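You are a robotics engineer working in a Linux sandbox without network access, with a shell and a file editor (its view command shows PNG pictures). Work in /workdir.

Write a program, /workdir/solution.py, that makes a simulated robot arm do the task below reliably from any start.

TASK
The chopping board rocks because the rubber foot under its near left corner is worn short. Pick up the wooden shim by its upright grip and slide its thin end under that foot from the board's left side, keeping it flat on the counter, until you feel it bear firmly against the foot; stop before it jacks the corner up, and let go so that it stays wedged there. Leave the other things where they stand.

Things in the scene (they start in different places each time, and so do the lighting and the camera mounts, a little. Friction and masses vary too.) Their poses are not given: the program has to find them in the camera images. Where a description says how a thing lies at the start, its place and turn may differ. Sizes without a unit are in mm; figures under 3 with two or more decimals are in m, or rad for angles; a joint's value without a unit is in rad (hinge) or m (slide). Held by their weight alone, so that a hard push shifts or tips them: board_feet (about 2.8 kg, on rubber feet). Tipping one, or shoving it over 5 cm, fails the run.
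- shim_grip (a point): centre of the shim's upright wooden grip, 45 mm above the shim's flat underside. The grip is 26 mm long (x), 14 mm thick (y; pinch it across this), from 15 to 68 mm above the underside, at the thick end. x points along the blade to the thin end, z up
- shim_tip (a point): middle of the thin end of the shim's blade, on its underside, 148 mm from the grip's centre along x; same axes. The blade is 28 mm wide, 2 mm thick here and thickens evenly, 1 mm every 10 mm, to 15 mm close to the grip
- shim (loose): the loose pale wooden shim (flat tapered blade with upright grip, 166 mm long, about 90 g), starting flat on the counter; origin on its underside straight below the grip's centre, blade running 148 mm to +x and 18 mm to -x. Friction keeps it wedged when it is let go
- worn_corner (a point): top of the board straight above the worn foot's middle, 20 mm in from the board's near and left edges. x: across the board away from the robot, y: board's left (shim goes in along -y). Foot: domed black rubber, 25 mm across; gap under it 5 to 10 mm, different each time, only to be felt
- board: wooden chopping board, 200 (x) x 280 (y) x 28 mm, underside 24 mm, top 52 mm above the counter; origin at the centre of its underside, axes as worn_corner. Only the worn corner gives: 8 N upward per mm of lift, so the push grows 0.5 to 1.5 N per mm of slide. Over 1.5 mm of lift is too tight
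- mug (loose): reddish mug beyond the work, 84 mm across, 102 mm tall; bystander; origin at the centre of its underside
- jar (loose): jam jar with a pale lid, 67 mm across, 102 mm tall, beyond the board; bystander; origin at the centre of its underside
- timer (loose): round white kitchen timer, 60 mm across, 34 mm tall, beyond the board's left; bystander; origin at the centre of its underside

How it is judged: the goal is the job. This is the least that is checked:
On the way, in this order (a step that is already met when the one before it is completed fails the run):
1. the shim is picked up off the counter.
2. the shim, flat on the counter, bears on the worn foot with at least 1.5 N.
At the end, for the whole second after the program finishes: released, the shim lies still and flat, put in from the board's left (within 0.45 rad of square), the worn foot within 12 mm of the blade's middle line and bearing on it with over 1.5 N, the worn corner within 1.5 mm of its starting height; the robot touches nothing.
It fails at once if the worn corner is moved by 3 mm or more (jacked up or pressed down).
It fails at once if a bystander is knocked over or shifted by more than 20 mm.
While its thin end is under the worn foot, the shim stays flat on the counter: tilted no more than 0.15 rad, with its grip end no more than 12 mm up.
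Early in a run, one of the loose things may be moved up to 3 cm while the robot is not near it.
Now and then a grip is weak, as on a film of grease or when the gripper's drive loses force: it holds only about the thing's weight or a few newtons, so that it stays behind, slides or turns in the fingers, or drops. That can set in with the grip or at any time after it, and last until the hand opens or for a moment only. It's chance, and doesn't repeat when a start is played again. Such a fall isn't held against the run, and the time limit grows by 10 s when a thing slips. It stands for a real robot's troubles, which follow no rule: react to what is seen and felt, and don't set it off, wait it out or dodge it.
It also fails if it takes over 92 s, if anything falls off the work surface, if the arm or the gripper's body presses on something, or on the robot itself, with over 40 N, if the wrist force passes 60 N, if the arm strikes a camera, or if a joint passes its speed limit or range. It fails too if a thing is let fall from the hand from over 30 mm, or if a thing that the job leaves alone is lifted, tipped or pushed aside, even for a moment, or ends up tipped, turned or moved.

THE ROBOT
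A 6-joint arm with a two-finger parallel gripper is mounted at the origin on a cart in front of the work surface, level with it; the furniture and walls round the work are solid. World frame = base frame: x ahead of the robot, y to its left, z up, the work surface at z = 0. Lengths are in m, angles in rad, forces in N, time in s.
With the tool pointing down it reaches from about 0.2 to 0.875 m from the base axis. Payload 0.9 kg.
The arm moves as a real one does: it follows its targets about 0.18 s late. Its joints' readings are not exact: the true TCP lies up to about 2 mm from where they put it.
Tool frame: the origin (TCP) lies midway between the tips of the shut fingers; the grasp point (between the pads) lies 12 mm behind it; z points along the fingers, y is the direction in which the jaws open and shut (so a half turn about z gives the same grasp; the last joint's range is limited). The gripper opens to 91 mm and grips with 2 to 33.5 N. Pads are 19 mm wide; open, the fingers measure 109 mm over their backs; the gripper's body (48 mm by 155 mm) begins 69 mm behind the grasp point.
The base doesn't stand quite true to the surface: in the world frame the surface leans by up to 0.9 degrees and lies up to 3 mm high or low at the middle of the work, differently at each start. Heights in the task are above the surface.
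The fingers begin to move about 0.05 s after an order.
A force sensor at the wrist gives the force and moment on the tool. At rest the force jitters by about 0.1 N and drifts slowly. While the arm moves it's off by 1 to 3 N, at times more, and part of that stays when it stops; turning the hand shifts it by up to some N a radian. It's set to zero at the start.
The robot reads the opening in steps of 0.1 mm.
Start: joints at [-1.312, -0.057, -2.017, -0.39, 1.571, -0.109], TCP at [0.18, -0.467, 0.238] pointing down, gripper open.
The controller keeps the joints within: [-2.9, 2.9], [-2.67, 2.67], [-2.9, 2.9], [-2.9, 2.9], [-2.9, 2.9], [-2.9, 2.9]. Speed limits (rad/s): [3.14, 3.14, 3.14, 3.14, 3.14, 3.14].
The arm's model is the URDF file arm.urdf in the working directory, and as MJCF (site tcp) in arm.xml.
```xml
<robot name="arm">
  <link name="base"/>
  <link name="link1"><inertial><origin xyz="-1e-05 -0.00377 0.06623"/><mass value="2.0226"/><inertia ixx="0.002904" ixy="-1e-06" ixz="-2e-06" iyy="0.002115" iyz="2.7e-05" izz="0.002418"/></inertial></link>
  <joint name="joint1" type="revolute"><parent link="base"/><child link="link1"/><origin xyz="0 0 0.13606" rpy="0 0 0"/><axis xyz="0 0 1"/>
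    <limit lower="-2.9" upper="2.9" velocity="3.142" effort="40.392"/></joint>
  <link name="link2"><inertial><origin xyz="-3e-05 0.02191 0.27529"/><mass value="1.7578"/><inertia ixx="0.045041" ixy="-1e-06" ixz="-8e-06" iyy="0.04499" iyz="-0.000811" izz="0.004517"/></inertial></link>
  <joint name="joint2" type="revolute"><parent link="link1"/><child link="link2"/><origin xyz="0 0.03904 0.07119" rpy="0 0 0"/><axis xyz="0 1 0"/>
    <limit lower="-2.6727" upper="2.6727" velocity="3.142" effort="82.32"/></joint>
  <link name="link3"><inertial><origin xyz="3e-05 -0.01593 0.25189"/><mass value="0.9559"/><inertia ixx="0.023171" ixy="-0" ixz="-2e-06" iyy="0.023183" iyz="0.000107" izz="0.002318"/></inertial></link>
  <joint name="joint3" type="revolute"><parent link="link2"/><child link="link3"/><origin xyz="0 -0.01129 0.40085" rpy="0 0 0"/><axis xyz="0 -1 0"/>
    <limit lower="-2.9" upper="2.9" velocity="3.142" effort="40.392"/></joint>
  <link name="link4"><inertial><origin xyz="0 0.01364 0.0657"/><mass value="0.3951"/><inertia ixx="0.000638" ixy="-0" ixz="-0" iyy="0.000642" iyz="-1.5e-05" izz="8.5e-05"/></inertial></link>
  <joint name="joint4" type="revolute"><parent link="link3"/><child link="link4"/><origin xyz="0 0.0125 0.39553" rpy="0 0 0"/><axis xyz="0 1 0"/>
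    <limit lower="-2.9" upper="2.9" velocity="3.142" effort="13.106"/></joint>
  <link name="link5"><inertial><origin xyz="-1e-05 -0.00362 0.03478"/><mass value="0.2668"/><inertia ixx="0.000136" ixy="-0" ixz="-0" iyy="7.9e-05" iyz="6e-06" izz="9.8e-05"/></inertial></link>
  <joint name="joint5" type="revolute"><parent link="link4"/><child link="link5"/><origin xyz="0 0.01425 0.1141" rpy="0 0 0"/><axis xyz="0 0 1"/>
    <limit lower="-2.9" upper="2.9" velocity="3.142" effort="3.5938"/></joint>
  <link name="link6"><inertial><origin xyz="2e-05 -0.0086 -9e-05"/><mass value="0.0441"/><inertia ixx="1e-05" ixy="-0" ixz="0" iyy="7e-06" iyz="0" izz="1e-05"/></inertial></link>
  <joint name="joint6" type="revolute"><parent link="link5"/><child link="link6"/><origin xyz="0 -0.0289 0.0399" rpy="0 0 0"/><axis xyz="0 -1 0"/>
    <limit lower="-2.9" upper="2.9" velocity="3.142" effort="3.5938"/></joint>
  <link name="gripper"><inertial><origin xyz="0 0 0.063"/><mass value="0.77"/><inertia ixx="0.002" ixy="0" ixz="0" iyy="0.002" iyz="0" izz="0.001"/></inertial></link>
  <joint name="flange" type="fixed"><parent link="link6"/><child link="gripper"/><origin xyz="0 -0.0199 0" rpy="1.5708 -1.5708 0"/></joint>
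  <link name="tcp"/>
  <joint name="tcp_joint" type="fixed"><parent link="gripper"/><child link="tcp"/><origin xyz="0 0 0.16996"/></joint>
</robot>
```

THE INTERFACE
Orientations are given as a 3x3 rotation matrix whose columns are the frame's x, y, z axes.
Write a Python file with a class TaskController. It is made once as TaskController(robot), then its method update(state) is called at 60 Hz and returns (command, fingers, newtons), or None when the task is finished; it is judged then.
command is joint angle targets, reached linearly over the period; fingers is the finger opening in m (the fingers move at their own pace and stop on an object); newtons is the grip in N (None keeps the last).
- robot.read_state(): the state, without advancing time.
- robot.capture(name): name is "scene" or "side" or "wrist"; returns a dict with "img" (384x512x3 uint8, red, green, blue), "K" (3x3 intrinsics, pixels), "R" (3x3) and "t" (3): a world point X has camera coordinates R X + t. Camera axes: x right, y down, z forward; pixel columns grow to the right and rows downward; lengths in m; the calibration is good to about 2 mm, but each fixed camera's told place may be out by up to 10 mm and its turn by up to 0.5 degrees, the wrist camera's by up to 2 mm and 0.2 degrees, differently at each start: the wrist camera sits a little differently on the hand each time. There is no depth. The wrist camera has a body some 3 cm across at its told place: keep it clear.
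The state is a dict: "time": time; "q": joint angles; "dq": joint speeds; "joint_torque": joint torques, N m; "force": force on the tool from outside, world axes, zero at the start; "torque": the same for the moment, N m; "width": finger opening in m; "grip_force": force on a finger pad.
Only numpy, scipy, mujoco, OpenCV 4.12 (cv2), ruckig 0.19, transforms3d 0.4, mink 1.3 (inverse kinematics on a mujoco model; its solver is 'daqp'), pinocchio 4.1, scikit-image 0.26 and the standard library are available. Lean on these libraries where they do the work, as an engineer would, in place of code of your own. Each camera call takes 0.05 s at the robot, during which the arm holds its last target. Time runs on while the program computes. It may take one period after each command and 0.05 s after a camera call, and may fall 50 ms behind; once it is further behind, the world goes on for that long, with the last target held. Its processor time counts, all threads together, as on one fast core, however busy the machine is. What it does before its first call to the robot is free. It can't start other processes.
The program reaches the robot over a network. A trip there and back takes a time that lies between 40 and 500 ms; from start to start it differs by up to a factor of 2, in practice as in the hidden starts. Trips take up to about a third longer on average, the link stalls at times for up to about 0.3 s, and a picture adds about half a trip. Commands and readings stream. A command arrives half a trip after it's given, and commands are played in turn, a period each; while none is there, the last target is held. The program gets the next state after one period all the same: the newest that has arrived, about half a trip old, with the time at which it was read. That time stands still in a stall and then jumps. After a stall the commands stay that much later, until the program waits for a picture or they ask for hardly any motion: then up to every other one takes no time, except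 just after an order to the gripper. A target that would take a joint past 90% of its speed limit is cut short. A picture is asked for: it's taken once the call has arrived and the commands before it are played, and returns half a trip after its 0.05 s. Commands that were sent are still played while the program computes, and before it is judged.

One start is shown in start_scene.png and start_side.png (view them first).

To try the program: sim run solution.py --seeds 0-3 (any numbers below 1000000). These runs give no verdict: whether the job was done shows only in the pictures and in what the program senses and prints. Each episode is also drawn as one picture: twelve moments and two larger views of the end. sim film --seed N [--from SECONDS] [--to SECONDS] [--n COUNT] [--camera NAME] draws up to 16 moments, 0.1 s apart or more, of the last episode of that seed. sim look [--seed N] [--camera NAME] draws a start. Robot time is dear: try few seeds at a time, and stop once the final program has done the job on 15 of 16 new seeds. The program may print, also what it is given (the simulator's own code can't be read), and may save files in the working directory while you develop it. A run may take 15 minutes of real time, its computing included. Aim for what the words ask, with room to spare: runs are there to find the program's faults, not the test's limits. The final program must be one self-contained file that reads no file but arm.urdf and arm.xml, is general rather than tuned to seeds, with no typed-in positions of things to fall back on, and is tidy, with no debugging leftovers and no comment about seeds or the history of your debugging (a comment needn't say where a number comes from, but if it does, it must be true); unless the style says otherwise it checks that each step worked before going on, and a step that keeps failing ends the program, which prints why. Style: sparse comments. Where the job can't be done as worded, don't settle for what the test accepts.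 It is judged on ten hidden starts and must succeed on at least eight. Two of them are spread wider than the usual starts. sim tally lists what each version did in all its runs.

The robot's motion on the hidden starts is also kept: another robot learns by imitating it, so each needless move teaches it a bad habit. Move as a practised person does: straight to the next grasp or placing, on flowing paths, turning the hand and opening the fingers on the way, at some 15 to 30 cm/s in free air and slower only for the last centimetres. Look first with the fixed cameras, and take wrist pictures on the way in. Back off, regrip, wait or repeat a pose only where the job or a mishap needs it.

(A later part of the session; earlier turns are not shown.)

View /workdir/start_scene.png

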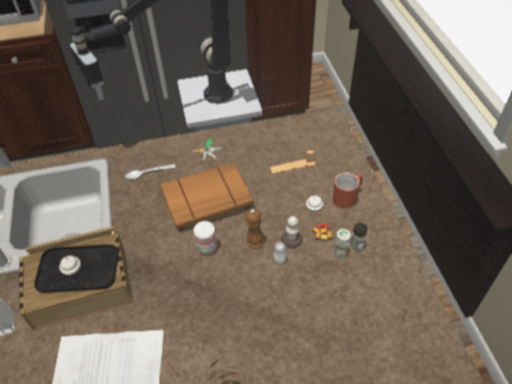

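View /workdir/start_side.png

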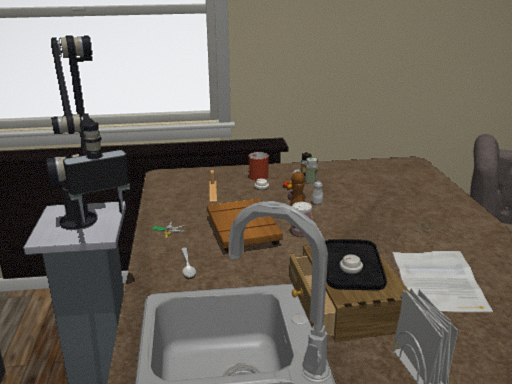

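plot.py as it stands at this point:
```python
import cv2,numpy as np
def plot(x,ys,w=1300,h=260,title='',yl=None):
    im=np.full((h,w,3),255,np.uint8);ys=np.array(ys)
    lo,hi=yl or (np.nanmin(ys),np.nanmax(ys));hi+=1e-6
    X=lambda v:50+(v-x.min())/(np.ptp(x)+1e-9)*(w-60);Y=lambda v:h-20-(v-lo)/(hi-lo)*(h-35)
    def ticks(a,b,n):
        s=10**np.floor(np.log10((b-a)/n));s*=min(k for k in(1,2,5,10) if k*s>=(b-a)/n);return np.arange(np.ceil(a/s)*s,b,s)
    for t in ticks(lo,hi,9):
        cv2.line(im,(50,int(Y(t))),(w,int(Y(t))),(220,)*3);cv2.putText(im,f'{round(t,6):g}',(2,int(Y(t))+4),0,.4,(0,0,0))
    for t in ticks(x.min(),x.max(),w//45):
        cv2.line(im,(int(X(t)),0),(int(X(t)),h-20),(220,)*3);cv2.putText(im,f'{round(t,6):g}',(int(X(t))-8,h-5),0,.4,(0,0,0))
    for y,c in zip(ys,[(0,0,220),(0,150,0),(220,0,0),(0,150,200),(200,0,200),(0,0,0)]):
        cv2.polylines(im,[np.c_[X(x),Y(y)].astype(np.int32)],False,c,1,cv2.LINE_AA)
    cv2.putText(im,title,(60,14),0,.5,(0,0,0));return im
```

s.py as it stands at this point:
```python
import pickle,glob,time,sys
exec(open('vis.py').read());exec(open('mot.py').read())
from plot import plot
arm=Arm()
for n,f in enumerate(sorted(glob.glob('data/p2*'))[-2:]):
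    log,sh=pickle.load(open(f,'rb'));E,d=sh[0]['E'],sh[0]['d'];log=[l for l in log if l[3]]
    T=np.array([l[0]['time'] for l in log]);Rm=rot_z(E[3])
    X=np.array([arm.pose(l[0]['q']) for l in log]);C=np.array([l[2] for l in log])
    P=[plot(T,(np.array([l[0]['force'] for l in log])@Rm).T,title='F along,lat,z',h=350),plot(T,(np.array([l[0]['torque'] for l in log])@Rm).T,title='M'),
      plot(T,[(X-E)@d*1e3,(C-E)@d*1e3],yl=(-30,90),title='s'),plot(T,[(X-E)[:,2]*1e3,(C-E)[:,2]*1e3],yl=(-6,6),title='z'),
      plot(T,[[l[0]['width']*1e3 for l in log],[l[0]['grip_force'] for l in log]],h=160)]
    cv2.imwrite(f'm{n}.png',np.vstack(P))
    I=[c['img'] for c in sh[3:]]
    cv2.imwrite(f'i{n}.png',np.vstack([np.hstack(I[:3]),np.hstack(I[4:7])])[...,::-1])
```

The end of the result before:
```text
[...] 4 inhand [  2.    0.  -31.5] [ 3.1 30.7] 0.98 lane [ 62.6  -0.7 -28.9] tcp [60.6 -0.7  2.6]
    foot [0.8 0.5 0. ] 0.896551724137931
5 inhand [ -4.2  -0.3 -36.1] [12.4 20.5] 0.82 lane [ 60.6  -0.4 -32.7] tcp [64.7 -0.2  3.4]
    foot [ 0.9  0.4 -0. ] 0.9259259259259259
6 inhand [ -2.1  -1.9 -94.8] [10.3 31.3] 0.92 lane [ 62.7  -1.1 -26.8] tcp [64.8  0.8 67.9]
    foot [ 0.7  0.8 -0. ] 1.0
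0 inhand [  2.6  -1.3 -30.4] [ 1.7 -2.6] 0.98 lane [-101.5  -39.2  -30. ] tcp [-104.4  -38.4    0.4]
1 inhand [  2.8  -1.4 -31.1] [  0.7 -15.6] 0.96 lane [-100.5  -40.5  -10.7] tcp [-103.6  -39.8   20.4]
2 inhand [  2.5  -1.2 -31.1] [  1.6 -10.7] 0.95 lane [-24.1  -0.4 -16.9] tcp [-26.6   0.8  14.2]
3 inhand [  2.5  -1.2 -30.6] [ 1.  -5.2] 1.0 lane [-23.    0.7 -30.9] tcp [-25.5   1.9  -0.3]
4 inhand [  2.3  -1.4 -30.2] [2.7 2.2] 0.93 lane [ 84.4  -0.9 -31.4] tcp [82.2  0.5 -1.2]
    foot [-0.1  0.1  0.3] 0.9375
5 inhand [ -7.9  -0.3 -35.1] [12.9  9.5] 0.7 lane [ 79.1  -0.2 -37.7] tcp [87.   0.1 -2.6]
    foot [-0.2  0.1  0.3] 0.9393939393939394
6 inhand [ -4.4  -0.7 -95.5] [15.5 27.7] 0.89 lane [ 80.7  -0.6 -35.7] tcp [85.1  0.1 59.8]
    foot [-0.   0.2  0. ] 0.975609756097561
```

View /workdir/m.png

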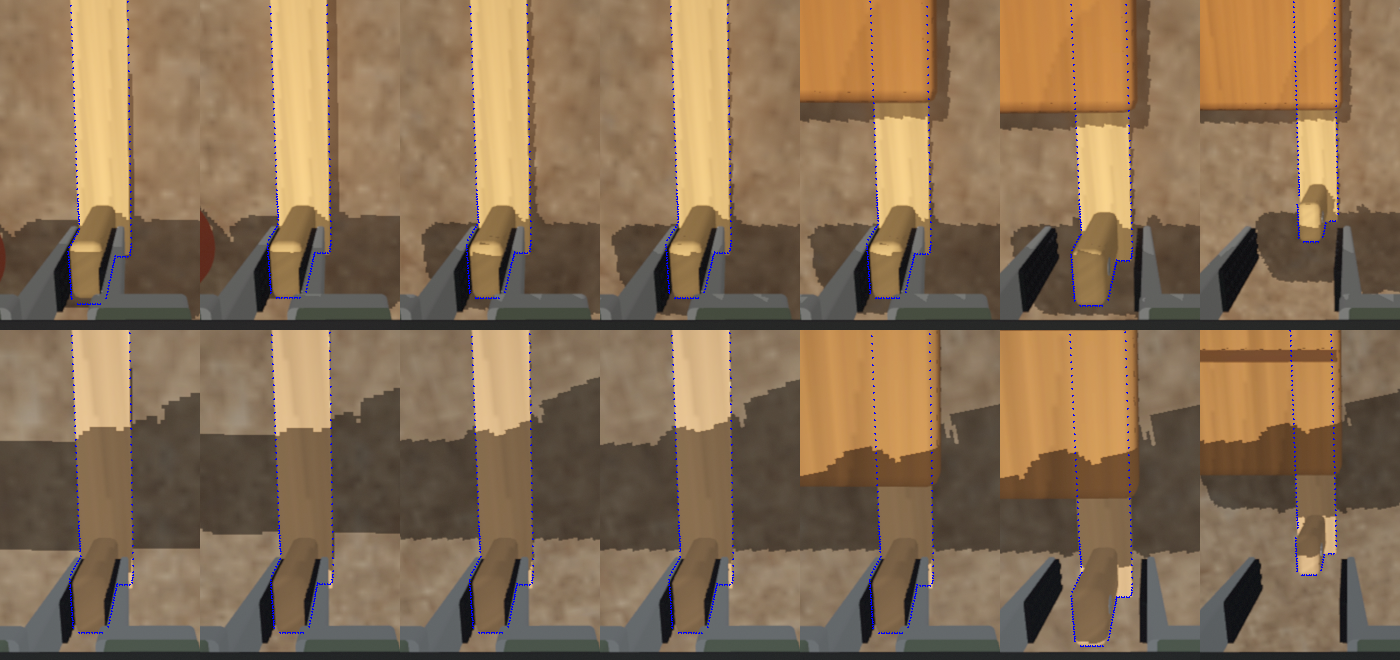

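```bash
cd /workdir; cat > solution.py <<'E'
"""Wedge the wooden shim under the chopping board's worn foot.

Poses are arrays (x, y, z, yaw, pitch). The hand's x axis runs along the blade,
which puts the wrist camera above it.
"""
import cv2
import mink
import mujoco
import numpy as np
import ruckig
from scipy.interpolate import BSpline
from scipy.ndimage import gaussian_filter1d, map_coordinates
from scipy.optimize import least_squares
from scipy.spatial import cKDTree
from scipy.spatial.transform import Rotation

cv2.setNumThreads(1)

DT = 1 / 60
BLADE = 0.148               # grip centre to thin end
HOLD = 0.033                # fingertips above the shim's underside
FOOT = np.array([-0.08, 0.12, 0.0])
WIDE, AJAR, GRIP_FORCE = 0.091, 0.038, 30.0
LOW_CARRY, HIGH_CARRY, HOVER = 0.028, 0.052, 0.008
NOSE_DOWN = 0.004           # so that pressing on the grip lays the whole blade flat
LANE_START = -0.032         # thin end past the foot's middle: clear of the board
FEEL_FROM, FEEL_TO = 0.018, 0.098
WEDGE_DEPTH = 0.007         # slide after first touch: 0.7 mm of lift, about 5.5 N
WRIST_LIMIT = 2.85
ATTEMPTS = 5


class Mishap(Exception):
    """A step went wrong in a way that a fresh grasp may mend."""


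class GiveUp(Exception):
    """The job can't be finished."""


# Geometry

def rotation(pose):
    return Rotation.from_euler("ZY", pose[3:5]).as_matrix()


def place(pose, points):
    return np.asarray(points) @ rotation(pose).T + pose[:3]


def local(pose, points):
    return (np.asarray(points) - pose[:3]) @ rotation(pose)


def moved(pose, ahead=0.0, left=0.0, up=0.0):
    c, s = np.cos(pose[3]), np.sin(pose[3])
    return pose + [c * ahead - s * left, s * ahead + c * left, up, 0, 0]


def rounded_box(lo, hi, radius):
    corners = np.array(np.meshgrid(*[(0, 1)] * 3)).reshape(3, -1).T
    outward = 2 * corners - 1
    core = np.where(corners, hi, lo) - radius * outward
    rays = [*np.eye(3), *(1 - np.eye(3)) / np.sqrt(2)]
    return np.vstack([core + radius * outward * ray for ray in rays])


BOARD = [rounded_box((-0.1, -0.14, 0.024), (0.1, 0.14, 0.052), 0.004)]
SHIM = [np.array([(x, y, z) for y in (-0.014, 0.014)
                  for x, z in ((-0.018, 0), (-0.018, 0.015), (0.018, 0.015), (BLADE, 0.002), (BLADE, 0))]),
        rounded_box((-0.013, -0.007, 0.012), (0.013, 0.007, 0.068), 0.004)]
SPINE = np.linspace((-0.018, 0, 0), (BLADE, 0, 0), 12)


def board_distance(board, points):
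    """Level distance from the board's outline, negative inside it."""
    d = np.abs(local(board, points)[..., :2]) - (0.1, 0.14)
    return np.linalg.norm(np.maximum(d, 0), axis=-1) + np.minimum(d.max(-1), 0)


# Vision

def centre_of(shot):
    return -shot["R"].T @ shot["t"]


def project(shot, points):
    p = (points @ shot["R"].T + shot["t"]) @ shot["K"].T
    return p[:, :2] / p[:, 2:]


def onto_level(shot, pixels, z):
    rays = np.column_stack([pixels, np.ones(len(pixels))]) @ np.linalg.inv(shot["K"]).T @ shot["R"]
    eye = centre_of(shot)
    return eye + rays * (z - eye[2]) / rays[:, 2:]


def mask_points(shot, mask, z):
    solid = cv2.morphologyEx(mask.astype(np.uint8), cv2.MORPH_OPEN, np.ones((3, 3)))
    rim = cv2.morphologyEx(solid, cv2.MORPH_GRADIENT, np.ones((3, 3))) & solid
    return onto_level(shot, np.argwhere(rim)[:, ::-1], z)[:, :2]


def channels(shot):
    return shot["img"].astype(np.float32).transpose(2, 0, 1)


def wood_tint(shot):
    """A colour ratio that is high on wood and unchanged by shadows."""
    r, g, b = np.log(channels(shot) + 4)
    return 1.7 * g - b - 0.7 * r


def search(shot, image, score, around, turns, half, res):
    """Best (pose, score) of a template over turned plan views of an image."""
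    size = 2 * np.round(np.array(half) / res).astype(int) + 1
    best, best_score = None, -np.inf
    for yaw in around[3] + turns:
        A = rotation([0, 0, 0, yaw, 0]) * res
        A[:, 2] = around[:3] - A[:, :2] @ (size // 2)
        H = shot["K"] @ (shot["R"] @ A + np.outer(shot["t"], [0, 0, 1]))
        view = cv2.warpPerspective(image, H, tuple(size), flags=cv2.INTER_LINEAR | cv2.WARP_INVERSE_MAP)

        def mean(x0, x1, y0, y1):
            box = cv2.blur(view, (round((x1 - x0) / res), round((y1 - y0) / res)), anchor=(0, 0))
            shift = np.array([[1, 0, x0 / res + 0.5], [0, 1, y0 / res + 0.5]])
            return cv2.warpAffine(box, shift, tuple(size), flags=cv2.INTER_NEAREST | cv2.WARP_INVERSE_MAP,
                                  borderMode=cv2.BORDER_REPLICATE)

        _, top, _, (u, v) = cv2.minMaxLoc(score(mean))
        if top > best_score:
            best, best_score = np.r_[(A @ [u, v, 1])[:2], 0, yaw, 0], top
    return best, best_score


def board_score(mean):
    x, y, w = 0.1, 0.14, 0.015
    rims = (mean(-x, w - x, -y, y) - mean(-x - w, -x, -y, y) + mean(x - w, x, -y, y) - mean(x, x + w, -y, y)
            + mean(-x, x, -y, w - y) - mean(-x, x, -y - w, -y) + mean(-x, x, y - w, y) - mean(-x, x, y, y + w))
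    return np.minimum(mean(-x, x, -y, 0), mean(-x, x, 0, y)) + rims / 4


def shim_score(mean):
    ridges = []
    for a, b in ((0.02, 0.063), (0.063, 0.105), (0.105, BLADE)):
        middle = mean(a, b, -0.012, 0.012)
        left, right = middle - mean(a, b, 0.016, 0.028), middle - mean(a, b, -0.028, -0.016)
        ridges.append(0.7 * np.minimum(left, right) + 0.15 * (left + right))
    end = mean(BLADE - 0.015, BLADE, -0.012, 0.012) - mean(BLADE, BLADE + 0.015, -0.012, 0.012)
    return (sum(ridges) + np.minimum.reduce(ridges) + 0.5 * end) / 4.5


def rough_board(shot):
    r, _, b = channels(shot)
    reach_middle = np.array([0.54, 0, 0.052, 0, 0])
    return search(shot, r - b, board_score, reach_middle, np.arange(-0.7, 0.71, 0.05), (0.42, 0.5), 0.005)[0]


def rough_shim(shot, board):
    _, g, b = channels(shot)
    beside = moved(board, left=0.37, up=0.006) - [0, 0, 0, np.pi / 2, 0]
    return search(shot, g - 0.8 * b, shim_score, beside, np.arange(-1.2, 1.21, 0.07), (0.38, 0.38), 0.004)[0]


def white_things(shot):
    r, g, b = channels(shot)
    counter = np.median(g[g.shape[0] // 2:])
    return mask_points(shot, (b > 0.86 * r) & (g > 1.1 * counter), 0.02)


def red_things(shot):
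    r, g, b = channels(shot)
    return mask_points(shot, (r > 1.9 * g + 5) & (g < 1.6 * b), 0.0)


def outline(shot, parts, pose):
    """Model points on the silhouette of a union of convex parts, and their outward image normals."""
    pixels = [project(shot, place(pose, part)).astype(np.float32) for part in parts]
    points, normals = [], []
    for i, (part, px) in enumerate(zip(parts, pixels)):
        hull = cv2.convexHull(px, returnPoints=False).ravel()
        others = [cv2.convexHull(other) for j, other in enumerate(pixels) if j != i]
        for a, b in zip(hull, np.roll(hull, -1)):
            side = px[b] - px[a]
            length = np.linalg.norm(side)
            if length < 6:
                continue
            for f in np.linspace(1.5 / length, 1 - 1.5 / length, int(min(length / 2, 50))):
                if all(cv2.pointPolygonTest(o, (px[a] + f * side).tolist(), True) < -2 for o in others):
                    points.append(part[a] + f * (part[b] - part[a]))
                    normals.append((side[1] / length, -side[0] / length))
    return np.reshape(points, (-1, 3)), np.reshape(normals, (-1, 2))


def fit(shot, parts, guess, spread, reaches=(10, 6, 3, 3), behind=None):
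    """Fit a model's silhouette to a wrist picture; returns the pose and the share of it that matches."""
    tint = wood_tint(shot)
    r, g, b = channels(shot)
    hand = cv2.morphologyEx(((r < 1.08 * b + 3) & (g < 140)).astype(np.uint8), cv2.MORPH_OPEN, np.ones((3, 3)))
    hand = cv2.dilate(hand, np.ones((5, 5)))
    pose = guess
    for reach in reaches:
        points, normals = outline(shot, parts, pose)
        px = project(shot, place(pose, points))
        seen = map_coordinates(hand, px.T[::-1], order=0, cval=1) == 0
        if behind is not None:
            seen &= board_distance(behind, onto_level(shot, px, behind[2] + 0.05)) > 0.004
        if seen.sum() < 20:
            return guess, 0.0
        points, normals, px = points[seen], normals[seen], px[seen]
        steps = np.arange(-reach - 2, reach + 2.1, 0.5)
        rays = (px[:, None] + steps[:, None] * normals[:, None]).transpose(2, 0, 1)[::-1]
        fall = -gaussian_filter1d(map_coordinates(tint, rays, order=1, mode="nearest"), 1.6, axis=1, order=1)
        fall[map_coordinates(hand, rays, order=0, cval=1) > 0] = 0
        k = fall[:, 4:-4].argmax(1) + 4
        before, peak, after = (fall[np.arange(len(k)), k + j] for j in (-1, 0, 1))
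        offset = steps[k] + 0.25 * np.clip((after - before) / np.maximum(2 * peak - before - after, 1e-6), -1, 1)
        edges, found = px + offset[:, None] * normals, peak > 0.0075

        def misses(p):
            return ((project(shot, place(p, points)) - edges) * normals).sum(1)[found]

        pose = least_squares(lambda p: np.r_[misses(p), (p - guess) / spread], pose, loss="soft_l1",
                             f_scale=reach / 6, x_scale=[1e-3, 1e-3, 1e-3, 1e-2, 1e-2], max_nfev=10).x
    return pose, (np.abs(misses(pose)) < 1.5).sum() / len(points)


# Motion

class Kinematics:
    DOWN = np.diag([1.0, -1.0, -1.0])

    def __init__(self):
        self.model = mujoco.MjModel.from_xml_path("arm.xml")
        self.data = mujoco.MjData(self.model)
        self.config = mink.Configuration(self.model)
        self.task = mink.FrameTask("tcp", "site", position_cost=1.0, orientation_cost=0.3)
        self.limits = [mink.ConfigurationLimit(self.model)]

    def pose(self, q):
        self.data.qpos[:] = q
        mujoco.mj_kinematics(self.model, self.data)
        x = self.data.site_xmat[0].reshape(3, 3)[:, 0]
        return np.r_[self.data.site_xpos[0], np.arctan2(x[1], x[0]), -np.arcsin(x[2])]

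    def joints(self, pose, near):
        self.config.update(near)
        turn = mink.SO3.from_matrix(rotation(pose) @ self.DOWN)
        self.task.set_target(mink.SE3.from_rotation_and_translation(turn, pose[:3]))
        for _ in range(2):
            step = mink.solve_ik(self.config, [self.task], 1.0, "daqp", damping=1e-6, limits=self.limits)
            self.config.integrate_inplace(step, 1.0)
        return self.config.q


def within_wrist(pose):
    """The pose, turned no further than the last joint allows (it stands at bearing minus yaw)."""
    least = np.arctan2(pose[1], pose[0]) - WRIST_LIMIT
    return np.r_[pose[:3], max(pose[3], least), pose[4]]


def spline(points, count=200):
    k = min(3, len(points) - 1)
    knots = np.r_[[0] * k, np.linspace(0, 1, len(points) - k + 1), [1] * k]
    return BSpline(knots, np.array(points), k)(np.linspace(0, 1, count))


def timed(curve, speed, accel=0.8):
    """One pose per period along a curve, from rest to rest."""
    arc = np.r_[0, np.cumsum(np.linalg.norm(np.diff(curve, axis=0) * [1, 1, 1, 0.15, 0.15], axis=1) + 1e-9)]
    goal, motion = ruckig.InputParameter(1), ruckig.Trajectory(1)
    goal.target_position = [arc[-1]]
    goal.max_velocity, goal.max_acceleration, goal.max_jerk = [speed], [accel], [6 * accel]
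    ruckig.Ruckig(1).calculate(goal, motion)
    along = [motion.at_time(min(t, motion.duration))[0][0] for t in np.arange(DT, motion.duration + DT, DT)]
    return np.column_stack([np.interp(along, arc, column) for column in curve.T])


def carry_path(start, end, board, low_things, tall_things):
    """Control points of the most direct carry that keeps clear, and whether it has to go over something."""
    def gap(things, sweep):
        return cKDTree(things).query(sweep[:, :2])[0].min() - 0.014 if len(things) else np.inf

    def sweep_of(points):
        return np.vstack([place(pose, SPINE) for pose in spline(points, 30)])

    def arch(height, back, aside):
        top = start[2] + height
        middle = moved((start + end) / 2, ahead=-back, left=aside)
        rise = [moved(start, up=0.8 * height)] if height > LOW_CARRY else []
        return [start, *rise, *(np.r_[p[:2], top, p[3:]] for p in (start, middle, end)), end]

    def room(points):
        sweep = sweep_of(points)
        return min(board_distance(board, sweep).min() / 0.008, gap(tall_things, sweep) / 0.012)

    detours = [(0, 0), (0.03, 0), (0, -0.04), (0.06, 0), (0.04, -0.04), (0, -0.08), (0.1, 0), (-0.04, -0.04), (0, 0.04)]
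    enough = min(1.0, 0.9 * room([start, start]), 0.9 * room([end, end]))
    rooms = []
    for detour in detours:
        rooms.append(room(arch(LOW_CARRY, *detour)))
        if rooms[-1] >= enough:
            break
    detour = detours[int(np.argmax(rooms))]
    over = gap(low_things, sweep_of(arch(LOW_CARRY, *detour))) < 0.04
    return arch(HIGH_CARRY if over else LOW_CARRY, *detour)[1:], over


# Touch

def first_touch(travel, push):
    """Fit a level push that turns into a ramp; returns where it turns and how far it has risen, or None."""
    recent = travel > travel[-1] - 0.022
    travel, push = travel[recent], push[recent]
    knees = np.arange(travel[-1] - 0.001, travel[0] + 0.003, -0.00025)
    if len(knees) == 0:
        return None
    ramps = np.maximum(travel - knees[:, None], 0)
    centred, level = ramps - ramps.mean(1, keepdims=True), push - push.mean()
    slopes = np.clip(centred @ level / ((centred ** 2).sum(1) + 1e-12), 300, 3000)
    best = ((level - slopes[:, None] * centred) ** 2).sum(1).argmin()
    baseline = push.mean() - slopes[best] * ramps[best].mean()
    rise = min(slopes[best] * ramps[best, -1], push[-6:].mean() - baseline)
    return (knees[best], rise) if rise > 1.0 else None


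class TaskController:
    def __init__(self, robot):
        self.robot = robot
        self.arm = Kinematics()
        self.fingers = WIDE
        self.history = []
        self.picked_up = False
        self.steps = self.job()

    def update(self, state):
        self.state = state
        self.actual = self.arm.pose(state["q"])
        self.fresh = not self.history or state["time"] > self.history[-1]["time"]
        if self.fresh:
            self.history.append(state)
        try:
            next(self.steps)
        except StopIteration:
            return None
        except GiveUp as reason:
            print(f"Stopped: {reason}")
            return None
        return self.q, self.fingers, GRIP_FORCE

    def aim(self, pose):
        self.target = pose
        self.q = self.arm.joints(pose, self.q)

    def move(self, points, speed):
        for pose in timed(spline([self.target, *points]), speed):
            self.aim(pose)
            yield

    def wait(self, seconds, until=lambda: False):
        for _ in range(round(seconds / DT)):
            if until():
                break
            yield

    def felt(self, count, key="force"):
        return np.mean([state[key] for state in self.history[-count:]], axis=0)

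    def holding(self):
        return 0.011 < self.state["width"] < 0.0165 and self.state["grip_force"] > 1.0

    def wrist_shot(self):
        """A wrist picture, with the hand's pose when it was taken."""
        shot = self.robot.capture("wrist")
        camera = np.vstack([np.column_stack([shot["R"], shot["t"]]), [0, 0, 0, 1]])
        hand = np.linalg.inv(camera) @ self.mount
        shot["hand"] = np.r_[hand[:3, 3], np.arctan2(hand[1, 0], hand[0, 0]), -np.arcsin(hand[2, 0])]
        return shot

    def job(self):
        self.q, self.target = self.state["q"].copy(), self.actual
        yield from self.survey()
        for _ in range(ATTEMPTS):
            try:
                yield from self.find_shim()
                yield from self.grasp()
                yield from self.bring_to_lane()
                yield from self.set_down()
                yield from self.slide_in()
                yield from self.let_go()
                return
            except Mishap as mishap:
                print(f"{self.state['time']:.1f} s: {mishap}")
                yield from self.release()
        yield from self.move([moved(self.target, up=0.06)], 0.2)
        raise GiveUp(f"the shim was not wedged in {ATTEMPTS} attempts")
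E
python - <<'E'
import pickle,glob
from solution import *
import solution as S_
np.set_printoptions(precision=1,suppress=True,linewidth=150)
arm=Kinematics()
for rad in (.002,.003,.004,.005):
  SH=[SHIM[0],rounded_box((-0.013, -0.007, 0.012), (0.013, 0.007, 0.068), rad)];print(rad)
  for n,f in enumerate(sorted(glob.glob('data/p2*'))[-2:]):
    log,sh=pickle.load(open(f,'rb'));E,d,B,S0=sh[0]['E'],sh[0]['d'],sh[0]['B'],sh[0]['S'];E=np.r_[E,0]
    B2,q=fit(sh[1],[rounded_box((-0.1, -0.14, 0.024), (0.1, 0.14, 0.052), rad)],B*[1,1,0,1,0],[1,1,.003,1,.005])
    S1,q=fit(sh[2],SH,S0*[1,1,0,1,0],[1,1,.003,1,.005]);o=[B2[2]*1e3,S1[2]*1e3,(S1-S0)[:2]*1e3]
    for i in (3,6,7,8,9):
        c=sh[i];X=arm.pose(c['st']['q'])
        g=moved(X,up=-.033) if i<9 else S
        S,q=fit(c,SH,g,[.01,.01,.005,.05,.005],behind=B)
        o+=[(local(X,S[:3]) if i<8 else local(E,S[:3]))[[0,2]]*1e3,round(q,2)]
    print(*o)
E
```

```text
0.002
-3.6846785003289293 1.4081775983460136 [0.  0.1] [  3.  -32.5] 0.99 [  2.9 -32.7] 0.98 [  3.2 -32.1] 0.97 [ 61.1 -32.2] 0.91 [ 63.1 -26.8] 0.98
-1.9463239445205904 2.9158471208975856 [-0.1  0.1] [  2.6 -30.2] 0.97 [  2.5 -30.3] 0.98 [  2.4 -30.3] 0.96 [ 79.3 -37.5] 0.9 [ 81.4 -35.3] 0.97
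0.003
-2.7717617754592503 1.5953838580526667 [0.1 0.2] [  2.5 -32.5] 0.99 [  2.5 -32.5] 0.99 [  2.7 -31.9] 1.0 [ 61.8 -30.4] 0.98 [ 63.1 -26. ] 1.0
-1.0334631735445137 3.6405088479761467 [-0.1  0.2] [  2.3 -29.9] 0.97 [  2.  -30.1] 0.98 [  1.6 -30.5] 0.96 [ 80.7 -35. ] 0.94 [ 81.7 -33.6] 0.99
0.004
-1.7958936967474588 1.6381549191081197 [0.1 0.4] [  2.  -32.4] 1.0 [  1.9 -32.5] 1.0 [  2.2 -31.8] 1.0 [ 62.5 -29. ] 0.98 [ 63.2 -25.5] 0.99
-0.14707051257203316 4.557882822559441 [-0.2  0.4] [  1.7 -29.8] 0.97 [  1.5 -30.1] 0.99 [  1.4 -29.9] 0.98 [ 82.  -32.6] 0.95 [ 82.3 -32. ] 0.97
0.005
-0.86684968992503 2.742290102122147 [-0.   0.6] [  1.4 -32.4] 0.99 [  1.5 -32.3] 0.99 [  1.7 -31.6] 0.97 [ 63.5 -26.9] 0.95 [ 63.3 -24.7] 1.0
0.7660737449222251 5.202089285432341 [-0.3  0.6] [  0.9 -30. ] 0.98 [  0.8 -30.1] 0.99 [  0.4 -30.3] 0.96 [ 83.3 -30.2] 0.89 [ 83.1 -29.8] 0.98
```

```bash
cd /workdir; python - <<'E'
import pickle,glob
from solution import *
np.set_printoptions(precision=1,suppress=True,linewidth=150)
arm=Kinematics()
for n,f in enumerate(sorted(glob.glob('data/p2*'))[-2:]):
    log,sh=pickle.load(open(f,'rb'))
    print(*[local(arm.pose(c['st']['q']),centre_of(c))*1e3 for c in sh[1:]])
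    E=np.r_[sh[0]['E'],0];L=[l for l in log if l[3] in('slide','hold')]
    s=np.array([local(E,arm.pose(l[0]['q'])[:3])[0] for l in L]);F=np.array([l[0]['force'] for l in L])@rotation(E)
    push=-F[:,0]-.22*F[:,2]
    for i in range(200,len(s),20):
        print(round(s[i]*1e3,1),round(push[i-5:i].mean(),2),first_touch(s[:i],push[:i]),round(arm.pose(L[i][0]['q'])[4]*1e3,1))
E
```

```text
[ 70.6 -28.9 149.4] [ 72.5 -27.2 150.4] [ 67.9 -24.8 149.5] [ 68.2 -25.1 143.2] [ 65.4 -22.6 155.2] [ 67.9 -26.1 149.3] [ 67.9 -24.4 149.6] [ 67.9 -24.7 149.5] [ 68.6 -24.3 144.6]
18.1 0.14 None 1.2
20.0 -0.13 None 0.9
21.8 0.06 None 0.6
23.4 0.07 None 0.2
25.3 0.0 None -0.0
27.1 0.23 None -0.3
28.7 0.04 None -0.4
30.5 -0.01 None -0.6
32.2 0.48 None -0.7
33.6 0.13 None -0.1
35.3 0.11 None -0.1
37.0 0.31 None -0.1
38.6 0.11 None 0.0
40.3 0.27 None 0.1
41.7 0.12 None 0.4
43.4 0.27 None 0.5
45.1 0.13 None 0.5
46.5 0.36 None 1.1
47.8 0.96 None 1.7
49.1 1.41 (np.float64(0.04486073118123267), np.float64(1.2464113506719676)) 2.5
50.3 2.11 (np.float64(0.04500546720390434), np.float64(1.808767827442694)) 3.3
51.7 2.76 (np.float64(0.04541864430887736), np.float64(2.4292151374011173)) 4.0
53.1 3.28 (np.float64(0.0457754602650519), np.float64(3.0734125639722993)) 4.6
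55.3 4.07 (np.float64(0.04594325372689943), np.float64(3.829023963921367)) 3.7
57.2 4.92 (np.float64(0.0458820165096616), np.float64(4.7933914852391135)) 3.7
58.5 5.94 (np.float64(0.04573808514090269), np.float64(5.515920903208597)) 4.1
59.8 6.73 (np.float64(0.04590325298481141), np.float64(6.19311503434063)) 5.0
60.6 7.3 (np.float64(0.04629717868026111), np.float64(6.685074716382998)) 5.6
60.6 7.41 (np.float64(0.046304895634762984), np.float64(6.811851138311284)) 5.6
[ 72.8 -28.2 149.8] [ 72.3 -23.8 151.4] [ 67.9 -24.8 149.6] [ 68.1 -25.  143.8] [ 66.5 -23.9 155.5] [ 67.9 -25.8 149.4] [ 67.9 -25.  149.5] [ 67.9 -24.5 149.8] [ 68.4 -24.3 142.7]
17.9 -0.51 None 1.5
20.0 -0.31 None 1.1
21.9 -0.49 None 0.5
24.0 -0.12 None 0.1
25.7 -0.23 None -0.2
27.5 -0.39 None -0.5
29.2 -0.14 None -0.7
31.0 -0.57 None -1.0
32.7 -0.63 None -1.1
34.1 -0.33 None -0.7
35.6 -0.61 None -0.2
37.2 -0.34 None -0.0
38.9 -0.65 None -0.0
40.5 -0.53 None 0.0
42.0 -0.51 None 0.2
43.7 -0.39 None 0.5
45.2 -0.42 None 0.7
46.9 -0.72 None 0.8
48.5 -0.66 None 0.9
50.2 -0.44 None 0.9
51.8 -0.39 None 0.8
53.0 -0.3 None 0.8
54.6 -0.3 None 0.6
56.2 -0.43 None 0.5
57.8 -0.44 None 0.1
59.9 -0.21 None -0.3
61.3 -0.48 None -0.5
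63.1 -0.52 None -0.7
64.9 -0.25 None -1.0
66.5 -0.4 None -0.9
67.7 0.09 None 0.2
69.2 0.43 None 0.4
70.9 0.39 None 0.5
72.5 0.69 (np.float64(0.0674373304954443), np.float64(1.0439269269725586)) 0.6
74.1 1.29 (np.float64(0.06805404640375338), np.float64(1.6360363848583406)) 0.5
75.7 1.78 (np.float64(0.06792641546664216), np.float64(2.093743833854328)) 0.6
77.2 2.45 (np.float64(0.06812165647649944), np.float64(2.7000000000000024)) 0.9
78.7 3.0 (np.float64(0.06808560960406379), np.float64(3.150000000000003)) 1.4
80.2 3.93 (np.float64(0.06808599399104796), np.float64(3.7469362061299964)) 1.8
81.3 4.76 (np.float64(0.06975555599899348), np.float64(4.536079086541672)) 2.3
82.1 5.52 (np.float64(0.07039744988641315), np.float64(5.168927404880769)) 3.0
```

```bash
cd /workdir; python - <<'E'
s=open('solution.py').read()
def rep(a,b):
    global s
    assert s.count(a)==1,a
    s=s.replace(a,b)
rep('''WIDE, AJAR, GRIP_FORCE = 0.091, 0.038, 30.0
LOW_CARRY, HIGH_CARRY, HOVER = 0.028, 0.052, 0.008
''','''CAMERA_AT, CAMERA_TILT = np.array([0.0679, -0.0247, 0.1496]), 0.2577    # on the hand
WIDE, AJAR = 0.091, 0.038
LOOSE, CARRYING, PUSHING = 4.0, 18.0, 30.0
LOW_CARRY, HIGH_CARRY = 0.028, 0.052
PRESS = 0.0008              # aim this far below the counter to keep the shim on it
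''')
rep('''def white_things(shot):
    r, g, b = channels(shot)
    counter = np.median(g[g.shape[0] // 2:])
    return mask_points(shot, (b > 0.86 * r) & (g > 1.1 * counter), 0.02)
''','''def white_things(shot, rows, dimmest):
    r, g, b = channels(shot) + 4
    mask = np.zeros(r.shape, bool)
    mask[rows] = ((b / r > 1.2 * np.median((b / r)[rows])) & (g > dimmest * np.median(g[rows])))[rows]
    return mask_points(shot, mask, 0.02)
''')
rep('''    """Model points on the silhouette of a union of convex parts, and their outward image normals."""''','''    """Model points on the silhouette of a union of convex parts, with outward image normals and part numbers."""''')
rep("points, normals = [], []","points, normals, owners = [], [], []")
rep('''-side[0] / length))
    return np.reshape(points, (-1, 3)), np.reshape(normals, (-1, 2))''','''-side[0] / length))
                    owners.append(i)
    return np.reshape(points, (-1, 3)), np.reshape(normals, (-1, 2)), np.array(owners)''')
rep("returns the pose and the share of it that matches.","returns the pose and how well its worst part matches.")
rep("points, normals = outline(","points, normals, owners = outline(")
rep('''        if seen.sum() < 20:
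            return guess, 0.0
        points, normals, px = points[seen], normals[seen], px[seen]
''','''        points, normals, owners, px = points[seen], normals[seen], owners[seen], px[seen]
        if min((owners == i).sum() for i in range(len(parts))) < 6:
            return guess, 0.0
''')
rep('''    return pose, (np.abs(misses(pose)) < 1.5).sum() / len(points)
''','''    matched = owners[found][np.abs(misses(pose)) < 1.5]
    return pose, min((matched == i).sum() / (owners == i).sum() for i in range(len(parts)))


def lying_shim(shot, guess, board):
    """The shim on the counter somewhere near a guess, or None."""
    spread = [0.05, 0.05, 0.002, 0.5, 0.005]
    tint = wood_tint(shot)
    tint = np.clip(tint - np.median(tint[ABOVE_FINGERS]), 0, 0.15)
    blade, _ = search(shot, tint, shim_score, moved(guess, up=0.006), np.arange(-0.6, 0.61, 0.05), (0.24, 0.13), 0.002)
    blade[2] = guess[2]
    starts = [blade, guess]
    if board_distance(board, place(blade, SPINE[-1])) < 0.02:
        starts += [moved(blade, ahead=hidden) for hidden in np.arange(0.012, 0.11, 0.012)]
    best, best_match = None, 0.65
    for start in starts:
        pose, match = fit(shot, SHIM, start, spread, (14, 7, 3, 3), behind=board)
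        if match > best_match and abs(pose[2] - guess[2]) < 0.012 and abs(pose[4]) < 0.08:
            best, best_match = pose, match
        if best_match > 0.85:
            break
    return best
''')
rep('''WRIST_LIMIT = 2.85
''','''WRIST_LIMIT = 2.85
ABOVE_FINGERS = slice(0, 220)
''')
a=s.index('def carry_path');b=s.index('# Touch')
s=s[:a]+'''def sweep(points):
    return np.vstack([place(pose, SPINE) for pose in spline(points, 30)])


def gap(things, swept):
    return cKDTree(things).query(swept[:, :2])[0].min() - 0.014 if len(things) else np.inf


def carry_path(start, end, board, tall_things):
    """Start, middle and end of the most direct carry that keeps clear of the board and of tall things."""
    def room(points):
        swept = sweep(points)
        return min(board_distance(board, swept).min() / 0.008, gap(tall_things, swept) / 0.012)

    enough = min(1.0, 0.9 * room([start, start]), 0.9 * room([end, end]))
    best, best_room = None, -np.inf
    for back, right in ((0, 0), (0.03, 0), (0, 0.04), (0.06, 0), (0.04, 0.04), (0, 0.08), (0.1, 0), (-0.04, 0.04)):
        points = [start, moved((start + end) / 2, ahead=-back, left=-right), end]
        clear = room(points)
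        if clear > best_room:
            best, best_room = points, clear
        if clear >= enough:
            break
    return best


'''+s[b:]
s=s[:s.index('class TaskController')]+'''class TaskController:
    def __init__(self, robot):
        self.robot = robot
        self.arm = Kinematics()
        self.fingers, self.squeeze = WIDE, CARRYING
        self.history = []
        self.picked_up = False
        self.steps = self.job()

    def update(self, state):
        self.state = state
        self.actual = self.arm.pose(state["q"])
        self.fresh = not self.history or state["time"] > self.history[-1]["time"]
        if self.fresh:
            self.history.append(state)
        if self.holding():
            self.shim = np.r_[self.actual[:2], self.shim[2], self.actual[3], 0]
        try:
            next(self.steps)
        except StopIteration:
            return None
        except GiveUp as reason:
            print(f"Stopped: {reason}")
            return None
        return self.q, self.fingers, self.squeeze

    def aim(self, pose):
        self.target = pose
        self.q = self.arm.joints(pose, self.q)

    def move(self, points, speed):
        for pose in timed(spline([self.target, *points]), speed):
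            self.aim(pose)
            yield

    def wait(self, seconds, until=lambda: False):
        for _ in range(round(seconds / DT)):
            if until():
                break
            yield

    def felt(self, count):
        return np.mean([state["force"] for state in self.history[-count:]], axis=0)

    def holding(self):
        return 0.011 < self.state["width"] < 0.0165 and self.state["grip_force"] > 0.3

    def job(self):
        self.q, self.target = self.state["q"].copy(), self.actual
        yield from self.find_board()
        for _ in range(ATTEMPTS):
            try:
                yield from self.find_shim()
                yield from self.grasp()
                if self.picked_up and self.in_lane():
                    yield from self.ease_back()
                else:
                    yield from self.carry()
                yield from self.set_down()
                yield from self.slide_in()
                yield from self.let_go()
                return
            except Mishap as mishap:
                print(f"At {self.state['time']:.1f} s {mishap}; trying again")
                yield from self.put_down()
        yield from self.move([moved(self.target, up=0.06)], 0.2)
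        raise GiveUp(f"the shim was not wedged in {ATTEMPTS} attempts")

    def find_board(self):
        for height in (0.19, 0.25):
            scene = self.robot.capture("scene")
            rough = rough_board(scene)
            view = moved(rough, ahead=-0.02, left=0.16, up=height) - [0, 0, 0, np.pi / 2, 0]
            yield from self.move([within_wrist(view)], 0.3)
            self.board, match = fit(self.robot.capture("wrist"), BOARD, rough, [1, 1, 0.003, 1, 0.005], (45, 15, 6, 3, 3))
            if match > 0.72:
                break
        else:
            raise GiveUp("the board was not found")
        self.scene_error = (self.board - rough) * [1, 1, 0, 0, 0]
        self.shim = rough_shim(scene, rough) + self.scene_error
        self.low_far = white_things(scene, slice(120, 300), 0.9) + self.scene_error[:2]

        # The lane is the shim's pose with its thin end under the middle of the foot.
        self.foot = place(self.board, FOOT)
        square = np.r_[self.foot[:2], 0, self.board[3] - np.pi / 2, 0]
        yaw = within_wrist(moved(square, ahead=LANE_START - BLADE))[3]
        self.lane = moved(np.r_[square[:3], yaw, 0], ahead=-BLADE)

    def find_shim(self):
        if self.history[-1]["time"] and self.target[2] < 0.11 and self.between_fingers(self.shim):
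            shim = lying_shim(self.robot.capture("wrist"), self.shim, self.board)
            if shim is not None:
                self.shim = shim
                return
        for height in (0.14, 0.2, 0.2):
            view = within_wrist(np.r_[moved(self.shim, ahead=0.045)[:2], height, self.shim[3], 0])
            if self.target[2] < 0.11:
                above = np.r_[self.target[:2], height, self.target[3:]]
                yield from self.move([above, above, view], 0.25)
            else:
                self.fingers = WIDE
                yield from self.move([view], 0.3)
            shot = self.robot.capture("wrist")
            shim = lying_shim(shot, self.shim, self.board)
            if shim is not None:
                self.shim = shim
                self.note_obstacles(shot)
                return
            if height > 0.14:
                self.shim = rough_shim(self.robot.capture("scene"), self.board - self.scene_error) + self.scene_error
        raise GiveUp("the shim was not found lying flat on the counter")

    def note_obstacles(self, shot):
        self.tall = red_things(shot)
        self.low_near = white_things(shot, ABOVE_FINGERS, 0.5)
        u, v = project(shot, np.column_stack([self.low_far, np.full(len(self.low_far), 0.02)])).T
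        self.low_far = self.low_far[(u < 0) | (u > shot["img"].shape[1]) | (v < 0) | (v > ABOVE_FINGERS.stop)]

    def between_fingers(self, shim):
        ahead, left, _ = local(self.target, shim[:3])
        return abs(ahead) < 0.03 and abs(left) < 0.008 and abs(shim[3] - self.target[3]) < 0.25

    def grasp(self):
        grip = within_wrist(moved(self.shim, up=HOLD) * [1, 1, 1, 1, 0])
        self.fingers, self.squeeze = AJAR, CARRYING
        if self.target[2] > grip[2] + 0.05:
            way = [moved(grip, up=0.07), moved(grip, up=0.04)]
        elif self.between_fingers(self.shim):
            way = []
        else:
            way = [moved(self.target, up=0.07), moved(grip, up=0.07)]
        yield from self.move([*way, grip], 0.2)
        yield from self.wait(0.1)
        self.fingers = 0.0
        yield from self.wait(2.0, until=self.holding)
        if not self.holding():
            raise Mishap("the fingers did not close on the grip")
        self.level = grip[2]

    def in_lane(self):
        ahead, left, _ = local(self.lane, self.shim[:3])
        return ahead > LANE_START - 0.015 and abs(left) < 0.015 and abs(self.shim[3] - self.lane[3]) < 0.15

    def lane_pose(self, travel, z):
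        """The hand's pose that puts the thin end this far past the foot's middle."""
        pose = moved(self.lane, ahead=travel - self.in_hand[0], left=-self.in_hand[1])
        return np.r_[pose[:2], z, pose[3], NOSE_DOWN]

    def travel(self, hand):
        return local(self.lane, hand[:3])[0] + self.in_hand[0]

    def check_hold(self):
        """See that the shim still sits in the fingers as it was gripped."""
        shot = self.robot.capture("wrist")
        mount = Rotation.from_euler("Y", CAMERA_TILT).as_matrix() @ [[0, -1, 0], [-1, 0, 0], [0, 0, -1]]
        axes = shot["R"].T @ mount.T
        hand = np.r_[centre_of(shot) - axes @ CAMERA_AT, np.arctan2(axes[1, 0], axes[0, 0]), -np.arcsin(axes[2, 0])]
        shim, match = fit(shot, SHIM, moved(hand, up=-HOLD), [0.01, 0.01, 0.005, 0.05, 0.02], behind=self.board)
        ahead, left, up = local(hand, shim[:3])
        if match < 0.6 or abs(ahead) > 0.007 or abs(up + HOLD) > 0.007 or abs(shim[4] - hand[4]) > 0.05:
            raise Mishap("the shim slipped in the fingers")
        self.in_hand = (ahead, left)

    def carry(self):
        start = self.target
        while board_distance(self.board, place(start, SPINE)).min() < 0.005:
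            start = moved(start, ahead=-0.004)
        if start is not self.target:
            yield from self.move([moved(start, up=0.002)], 0.08)
        self.in_hand = (0.0, 0.0)
        route = carry_path(start, self.lane_pose(LANE_START, self.level), self.board, self.tall)
        swept = sweep(route)
        if gap(self.low_near, swept) < 0.01 or gap(self.low_far, swept) < 0.04:
            route = [moved(pose, up=HIGH_CARRY) for pose in route]
            yield from self.move(route[:1], 0.2)
            self.check_hold()
            yield from self.move(route[1:], 0.2)
        else:
            route = [moved(pose, up=LOW_CARRY) for pose in route]
            yield from self.move([route[0], *route], 0.2)
        self.tare = self.felt(30)
        self.check_hold()
        self.picked_up = True

    def ease_back(self):
        """After a fresh grasp in the lane, draw back far enough to feel the first touch again."""
        self.in_hand = (0.0, 0.0)
        travel = self.travel(self.target)
        if travel > FEEL_FROM:
            travel -= WEDGE_DEPTH + 0.01
        self.squeeze = PUSHING
        yield from self.move([self.lane_pose(travel, self.level)], 0.05)
        yield from self.wait(1.5, until=lambda: self.travel(self.actual) < travel + 0.003)

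    def set_down(self):
        """Glide down until the counter is felt, keeping the thin end short of the foot."""
        travel, z, speed = self.travel(self.target), self.target[2], 0.0
        while self.felt(4)[2] - self.tare[2] < 3.5:
            if not self.holding() or self.actual[2] < self.level - 0.01:
                raise Mishap("the shim slipped as it was set down")
            speed = min(speed + 0.6 * DT, np.clip(5 * (z - self.level), 0.01, 0.12))
            z = min(z, max(z - speed * DT, min(self.level + 0.001, self.actual[2] - 0.004)))
            if z < self.level + 0.012:
                travel += np.clip(2 * (-0.014 - travel), 0, 0.025) * DT
            self.aim(self.lane_pose(travel, z))
            yield
        self.level = self.actual[2]

    def slide_in(self):
        self.squeeze = PUSHING
        forward = rotation(self.lane)[:, 0]
        aims, z, speed = [self.travel(self.target)], self.target[2], 0.0
        start = self.travel(self.actual)
        log, touch, rub = [], None, None
        for _ in range(round(25 / DT)):
            travel = self.travel(self.actual)
            force = self.felt(8) - self.tare
            if not self.holding() or self.actual[2] < self.level - 0.0015 - 0.02 * abs(travel - start):
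                raise Mishap("the shim slipped while sliding")
            if self.fresh:
                now = self.state["force"] - self.tare
                log.append((travel, self.actual[2], -now @ forward, now[2]))
            if self.fresh and travel > max(FEEL_FROM - 0.004, start + 0.0015):
                rows = np.array(log)
                rows = rows[rows[:, 0] > start + 0.001]
                if rub is None:
                    rub = np.clip(rows[:, 2].mean() / max(rows[:, 3].mean(), 1), 0.1, 0.6)
                touch = first_touch(rows[:, 0], rows[:, 2] - rub * rows[:, 3])
                earlier = rows[rows[:, 0] < travel - 0.005]
                if len(earlier) and self.actual[2] < earlier[-1, 1] - 0.001:
                    raise Mishap("the shim slipped while sliding")
            if travel < FEEL_FROM and -force @ forward > 6 + 0.6 * force[2]:
                raise Mishap("the thin end ran into something")
            if travel > FEEL_TO and not touch:
                raise Mishap("the foot was not felt")

            wanted = np.clip(2.5 * (FEEL_FROM - aims[-1]), 0.008, 0.035)
            if touch:
                knee, rise = touch
                if (travel - knee > WEDGE_DEPTH - 0.0007 and rise > 2.2) or rise > 13:
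                    self.wedged_at = travel
                    return
                on_its_way = 0.7 * (aims[-1] - aims[-40:][0])
                wanted = np.clip(3 * (knee + WEDGE_DEPTH - travel - on_its_way), 0.001, 0.008)
            speed = min(speed + 0.15 * DT, wanted)
            leash = max(min(FEEL_FROM + 0.004, travel + 0.02), travel + 0.0055 + (0.0005 * touch[1] if touch else 0))
            aims.append(max(aims[-1], min(aims[-1] + speed * DT, leash)))
            z += (self.actual[2] - PRESS - z) * 5 * DT
            self.aim(self.lane_pose(aims[-1], z))
            yield
        raise Mishap("the shim would not slide")

    def open_hand(self):
        self.fingers = AJAR
        yield from self.wait(2.0, until=lambda: self.state["width"] > 0.022)
        if self.state["width"] <= 0.022:
            raise GiveUp("the fingers did not open")

    def let_go(self):
        self.level = self.actual[2]
        yield from self.move([self.lane_pose(self.wedged_at + 0.0005, self.level)], 0.02)
        yield from self.open_hand()
        yield from self.move([moved(self.target, up=0.07)], 0.2)
        expected = moved(self.lane, ahead=self.wedged_at, up=self.level - HOLD)
        shim, match = fit(self.robot.capture("wrist"), SHIM, expected, [0.01, 0.01, 0.001, 0.1, 0.003], behind=self.board)
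        if match < 0.6:
            raise Mishap("the shim is not where it was left")
        self.shim = shim
        if local(expected, shim[:3])[0] < -0.004 or abs(local(shim, self.foot)[1]) > 0.008:
            raise Mishap("the shim did not stay under the foot")

    def put_down(self):
        """Lower whatever is still held with a light grip, so that it can settle, and open the hand."""
        if self.fingers == 0 and self.holding():
            self.squeeze = LOOSE
            z = self.level + 0.002 if self.target[2] > self.level + 0.005 else self.actual[2]
            place_now = self.target if self.target[2] > self.level + 0.005 else self.actual
            yield from self.move([np.r_[place_now[:2], z, place_now[3], 0]], 0.08)
            yield from self.wait(0.2)
        yield from self.open_hand()
'''
s=s.replace('self.history[-1]["time"] and self.target[2] < 0.11','self.target[2] < 0.11')
open('solution.py','w').write(s)
E
cat > wrap.py <<'E'

import pickle,time,traceback
_Base=TaskController
_fit=fit
_fits=[]
def fit(shot,parts,*a,**k):
    r=_fit(shot,parts,*a,**k);shot.setdefault('fits',[]).append((len(parts),r));return r
class _R:
    def __init__(s,r): s.r=r;s.shots=[]
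    def capture(s,n):
        c=s.r.capture(n);c['name']=n;c['time']=s.r.read_state()['time'];s.shots.append(c);return c
class TaskController(_Base):
    def __init__(s,r):
        super().__init__(_R(r));s.log=[]
    def update(s,st):
        try: o=super().update(st)
        except Exception: traceback.print_exc();o=None
        g=s.steps.gi_yieldfrom;ph=g.__name__ if g else ''
        if ph=='slide_in': s.touch=g.gi_frame.f_locals.get('touch')
        s.log.append((st,s.actual,s.target,ph))
        if o is None:
            f=f'data/r_{time.time():.2f}.pkl'
            info={k:getattr(s,k,None) for k in('lane','board','shim','wedged_at','touch','in_hand','tare','level','foot','low_far','low_near','tall')}
            pickle.dump((s.log,s.robot.shots,info),open(f,'wb'))
            ph=[(l[3],round(l[0]['time'],1)) for i,l in enumerate(s.log) if i==0 or l[3]!=s.log[i-1][3]]
            print(f,' '.join(f'{a}@{b}' for a,b in ph))
            print('match',[round(float(c['fits'][-1][1][1]),2) for c in s.robot.shots if 'fits' in c],'in_hand',np.round(np.array(info['in_hand'])*1e3,1))
            if info['wedged_at']:
                top=max(s.travel(l[1]) for l in s.log[-300:] if l[0]['grip_force']>1 and l[3] in('slide_in','let_go'))
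                print(f"knee {s.touch[0]*1e3:.1f} stop {s.wedged_at*1e3:.1f} top {top*1e3:.1f} rise {s.touch[1]:.1f} seen {local(s.lane,s.shim[:3])[0]*1e3:.1f} lateral {local(s.shim,s.foot)[1]*1e3:.1f} yaw {s.shim[3]-s.board[3]+np.pi/2:.3f}")
        return o
E
cat > show.py <<'E'
import pickle,glob,sys
from solution import *
from plot import plot
def draw(c):
    im=c['img'].copy()
    for n,(pose,q) in c.get('fits',[])[-1:]:
        parts=SHIM if n==2 else BOARD
        for u in project(c,place(pose,outline(c,parts,pose)[0])): cv2.circle(im,tuple((u*16).astype(int)),8,(0,0,255),-1,8,4)
        cv2.putText(im,f"{c['time']:.1f} {q:.2f} n{len(c['fits'])}",(5,375),0,.6,(255,255,0))
    return im
fs=[glob.glob(f'data/r_*{a}*')[0] for a in sys.argv[1:]]
for n,f in enumerate(fs):
    log,sh,I=pickle.load(open(f,'rb'));log=[l for l in log if l[3] not in('find_board',)];E=I['lane']
    T=np.array([l[0]['time'] for l in log]);Rm=rotation(E)
    X=local(E,np.array([l[1][:3] for l in log]))*1e3;C=local(E,np.array([l[2][:3] for l in log]))*1e3
    lv=(I['level'] or .033)*1e3
    P=[plot(T,(np.array([l[0]['force'] for l in log])@Rm).T,title='F along,lat,z',h=300),plot(T,(np.array([l[0]['torque'] for l in log])@Rm).T,title='M',h=160),
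      plot(T,[X[:,0],C[:,0]],yl=(-40,95),title='s',h=220),plot(T,[X[:,2],C[:,2]],yl=(lv-8,lv+10),title='z',h=200),
      plot(T,[[l[0]['width']*1e3 for l in log],[l[0]['grip_force'] for l in log]],h=120)]
    cv2.imwrite(f'm{n}.png',np.vstack(P))
    J=[draw(c) for c in sh];J+=[J[0]*0]*(-len(J)%3)
    cv2.imwrite(f'i{n}.png',np.vstack([np.hstack(J[i:i+3]) for i in range(0,len(J),3)])[...,::-1])
E
cat solution.py wrap.py > dev.py; sim run dev.py --seeds 1-2
```

```text
seed 1: ran (24.62 s, 0.14 s of it while the program computed)
  peaks (forces smoothed over 0.04 s; joint_speed as a share of its limit): {'wrist_N': 8.83, 'joint_speed': 0.27}
  printed:
    data/r_1799217795.26.pkl find_board@0.0 find_shim@3.0 grasp@5.2 carry@7.8 set_down@10.9 slide_in@13.0 let_go@20.8 @22.4
    match [1.0, 1.0, 1.0, 1.0, 1.0] in_hand [2.2 0. ]
    knee 49.2 stop 55.5 top 56.1 rise 3.0 seen 56.2 lateral -1.5 yaw 0.009
seed 2: ran (38.52 s, 0.33 s of it while the program computed)
  peaks (forces smoothed over 0.04 s; joint_speed as a share of its limit): {'wrist_N': 41.14, 'joint_speed': 0.29}
  printed:
    At 8.8 s the shim slipped in the fingers; trying again
    At 15.4 s the shim slipped in the fingers; trying again
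    data/r_1799217815.65.pkl find_board@0.0 find_shim@3.6 grasp@5.6 carry@8.1 put_down@8.8 find_shim@11.2 grasp@12.2 carry@14.7 put_down@15.4 grasp@17.7 carry@19.7 set_down@21.9 slide_in@24.8 let_go@34.7 @36.3
    match [1.0, 0.88, 0.0, 0.96, 0.13, 0.98, 1.0, 1.0, 0.94] in_hand [-0.3 -1.1]
    knee 62.4 stop 68.7 top 69.0 rise 3.6 seen 69.8 lateral 0.3 yaw 0.007
seed 1 drawn, picture: /workdir/pics/film_8_1.png
seed 2 drawn, picture: /workdir/pics/film_8_2.png
2 run
```

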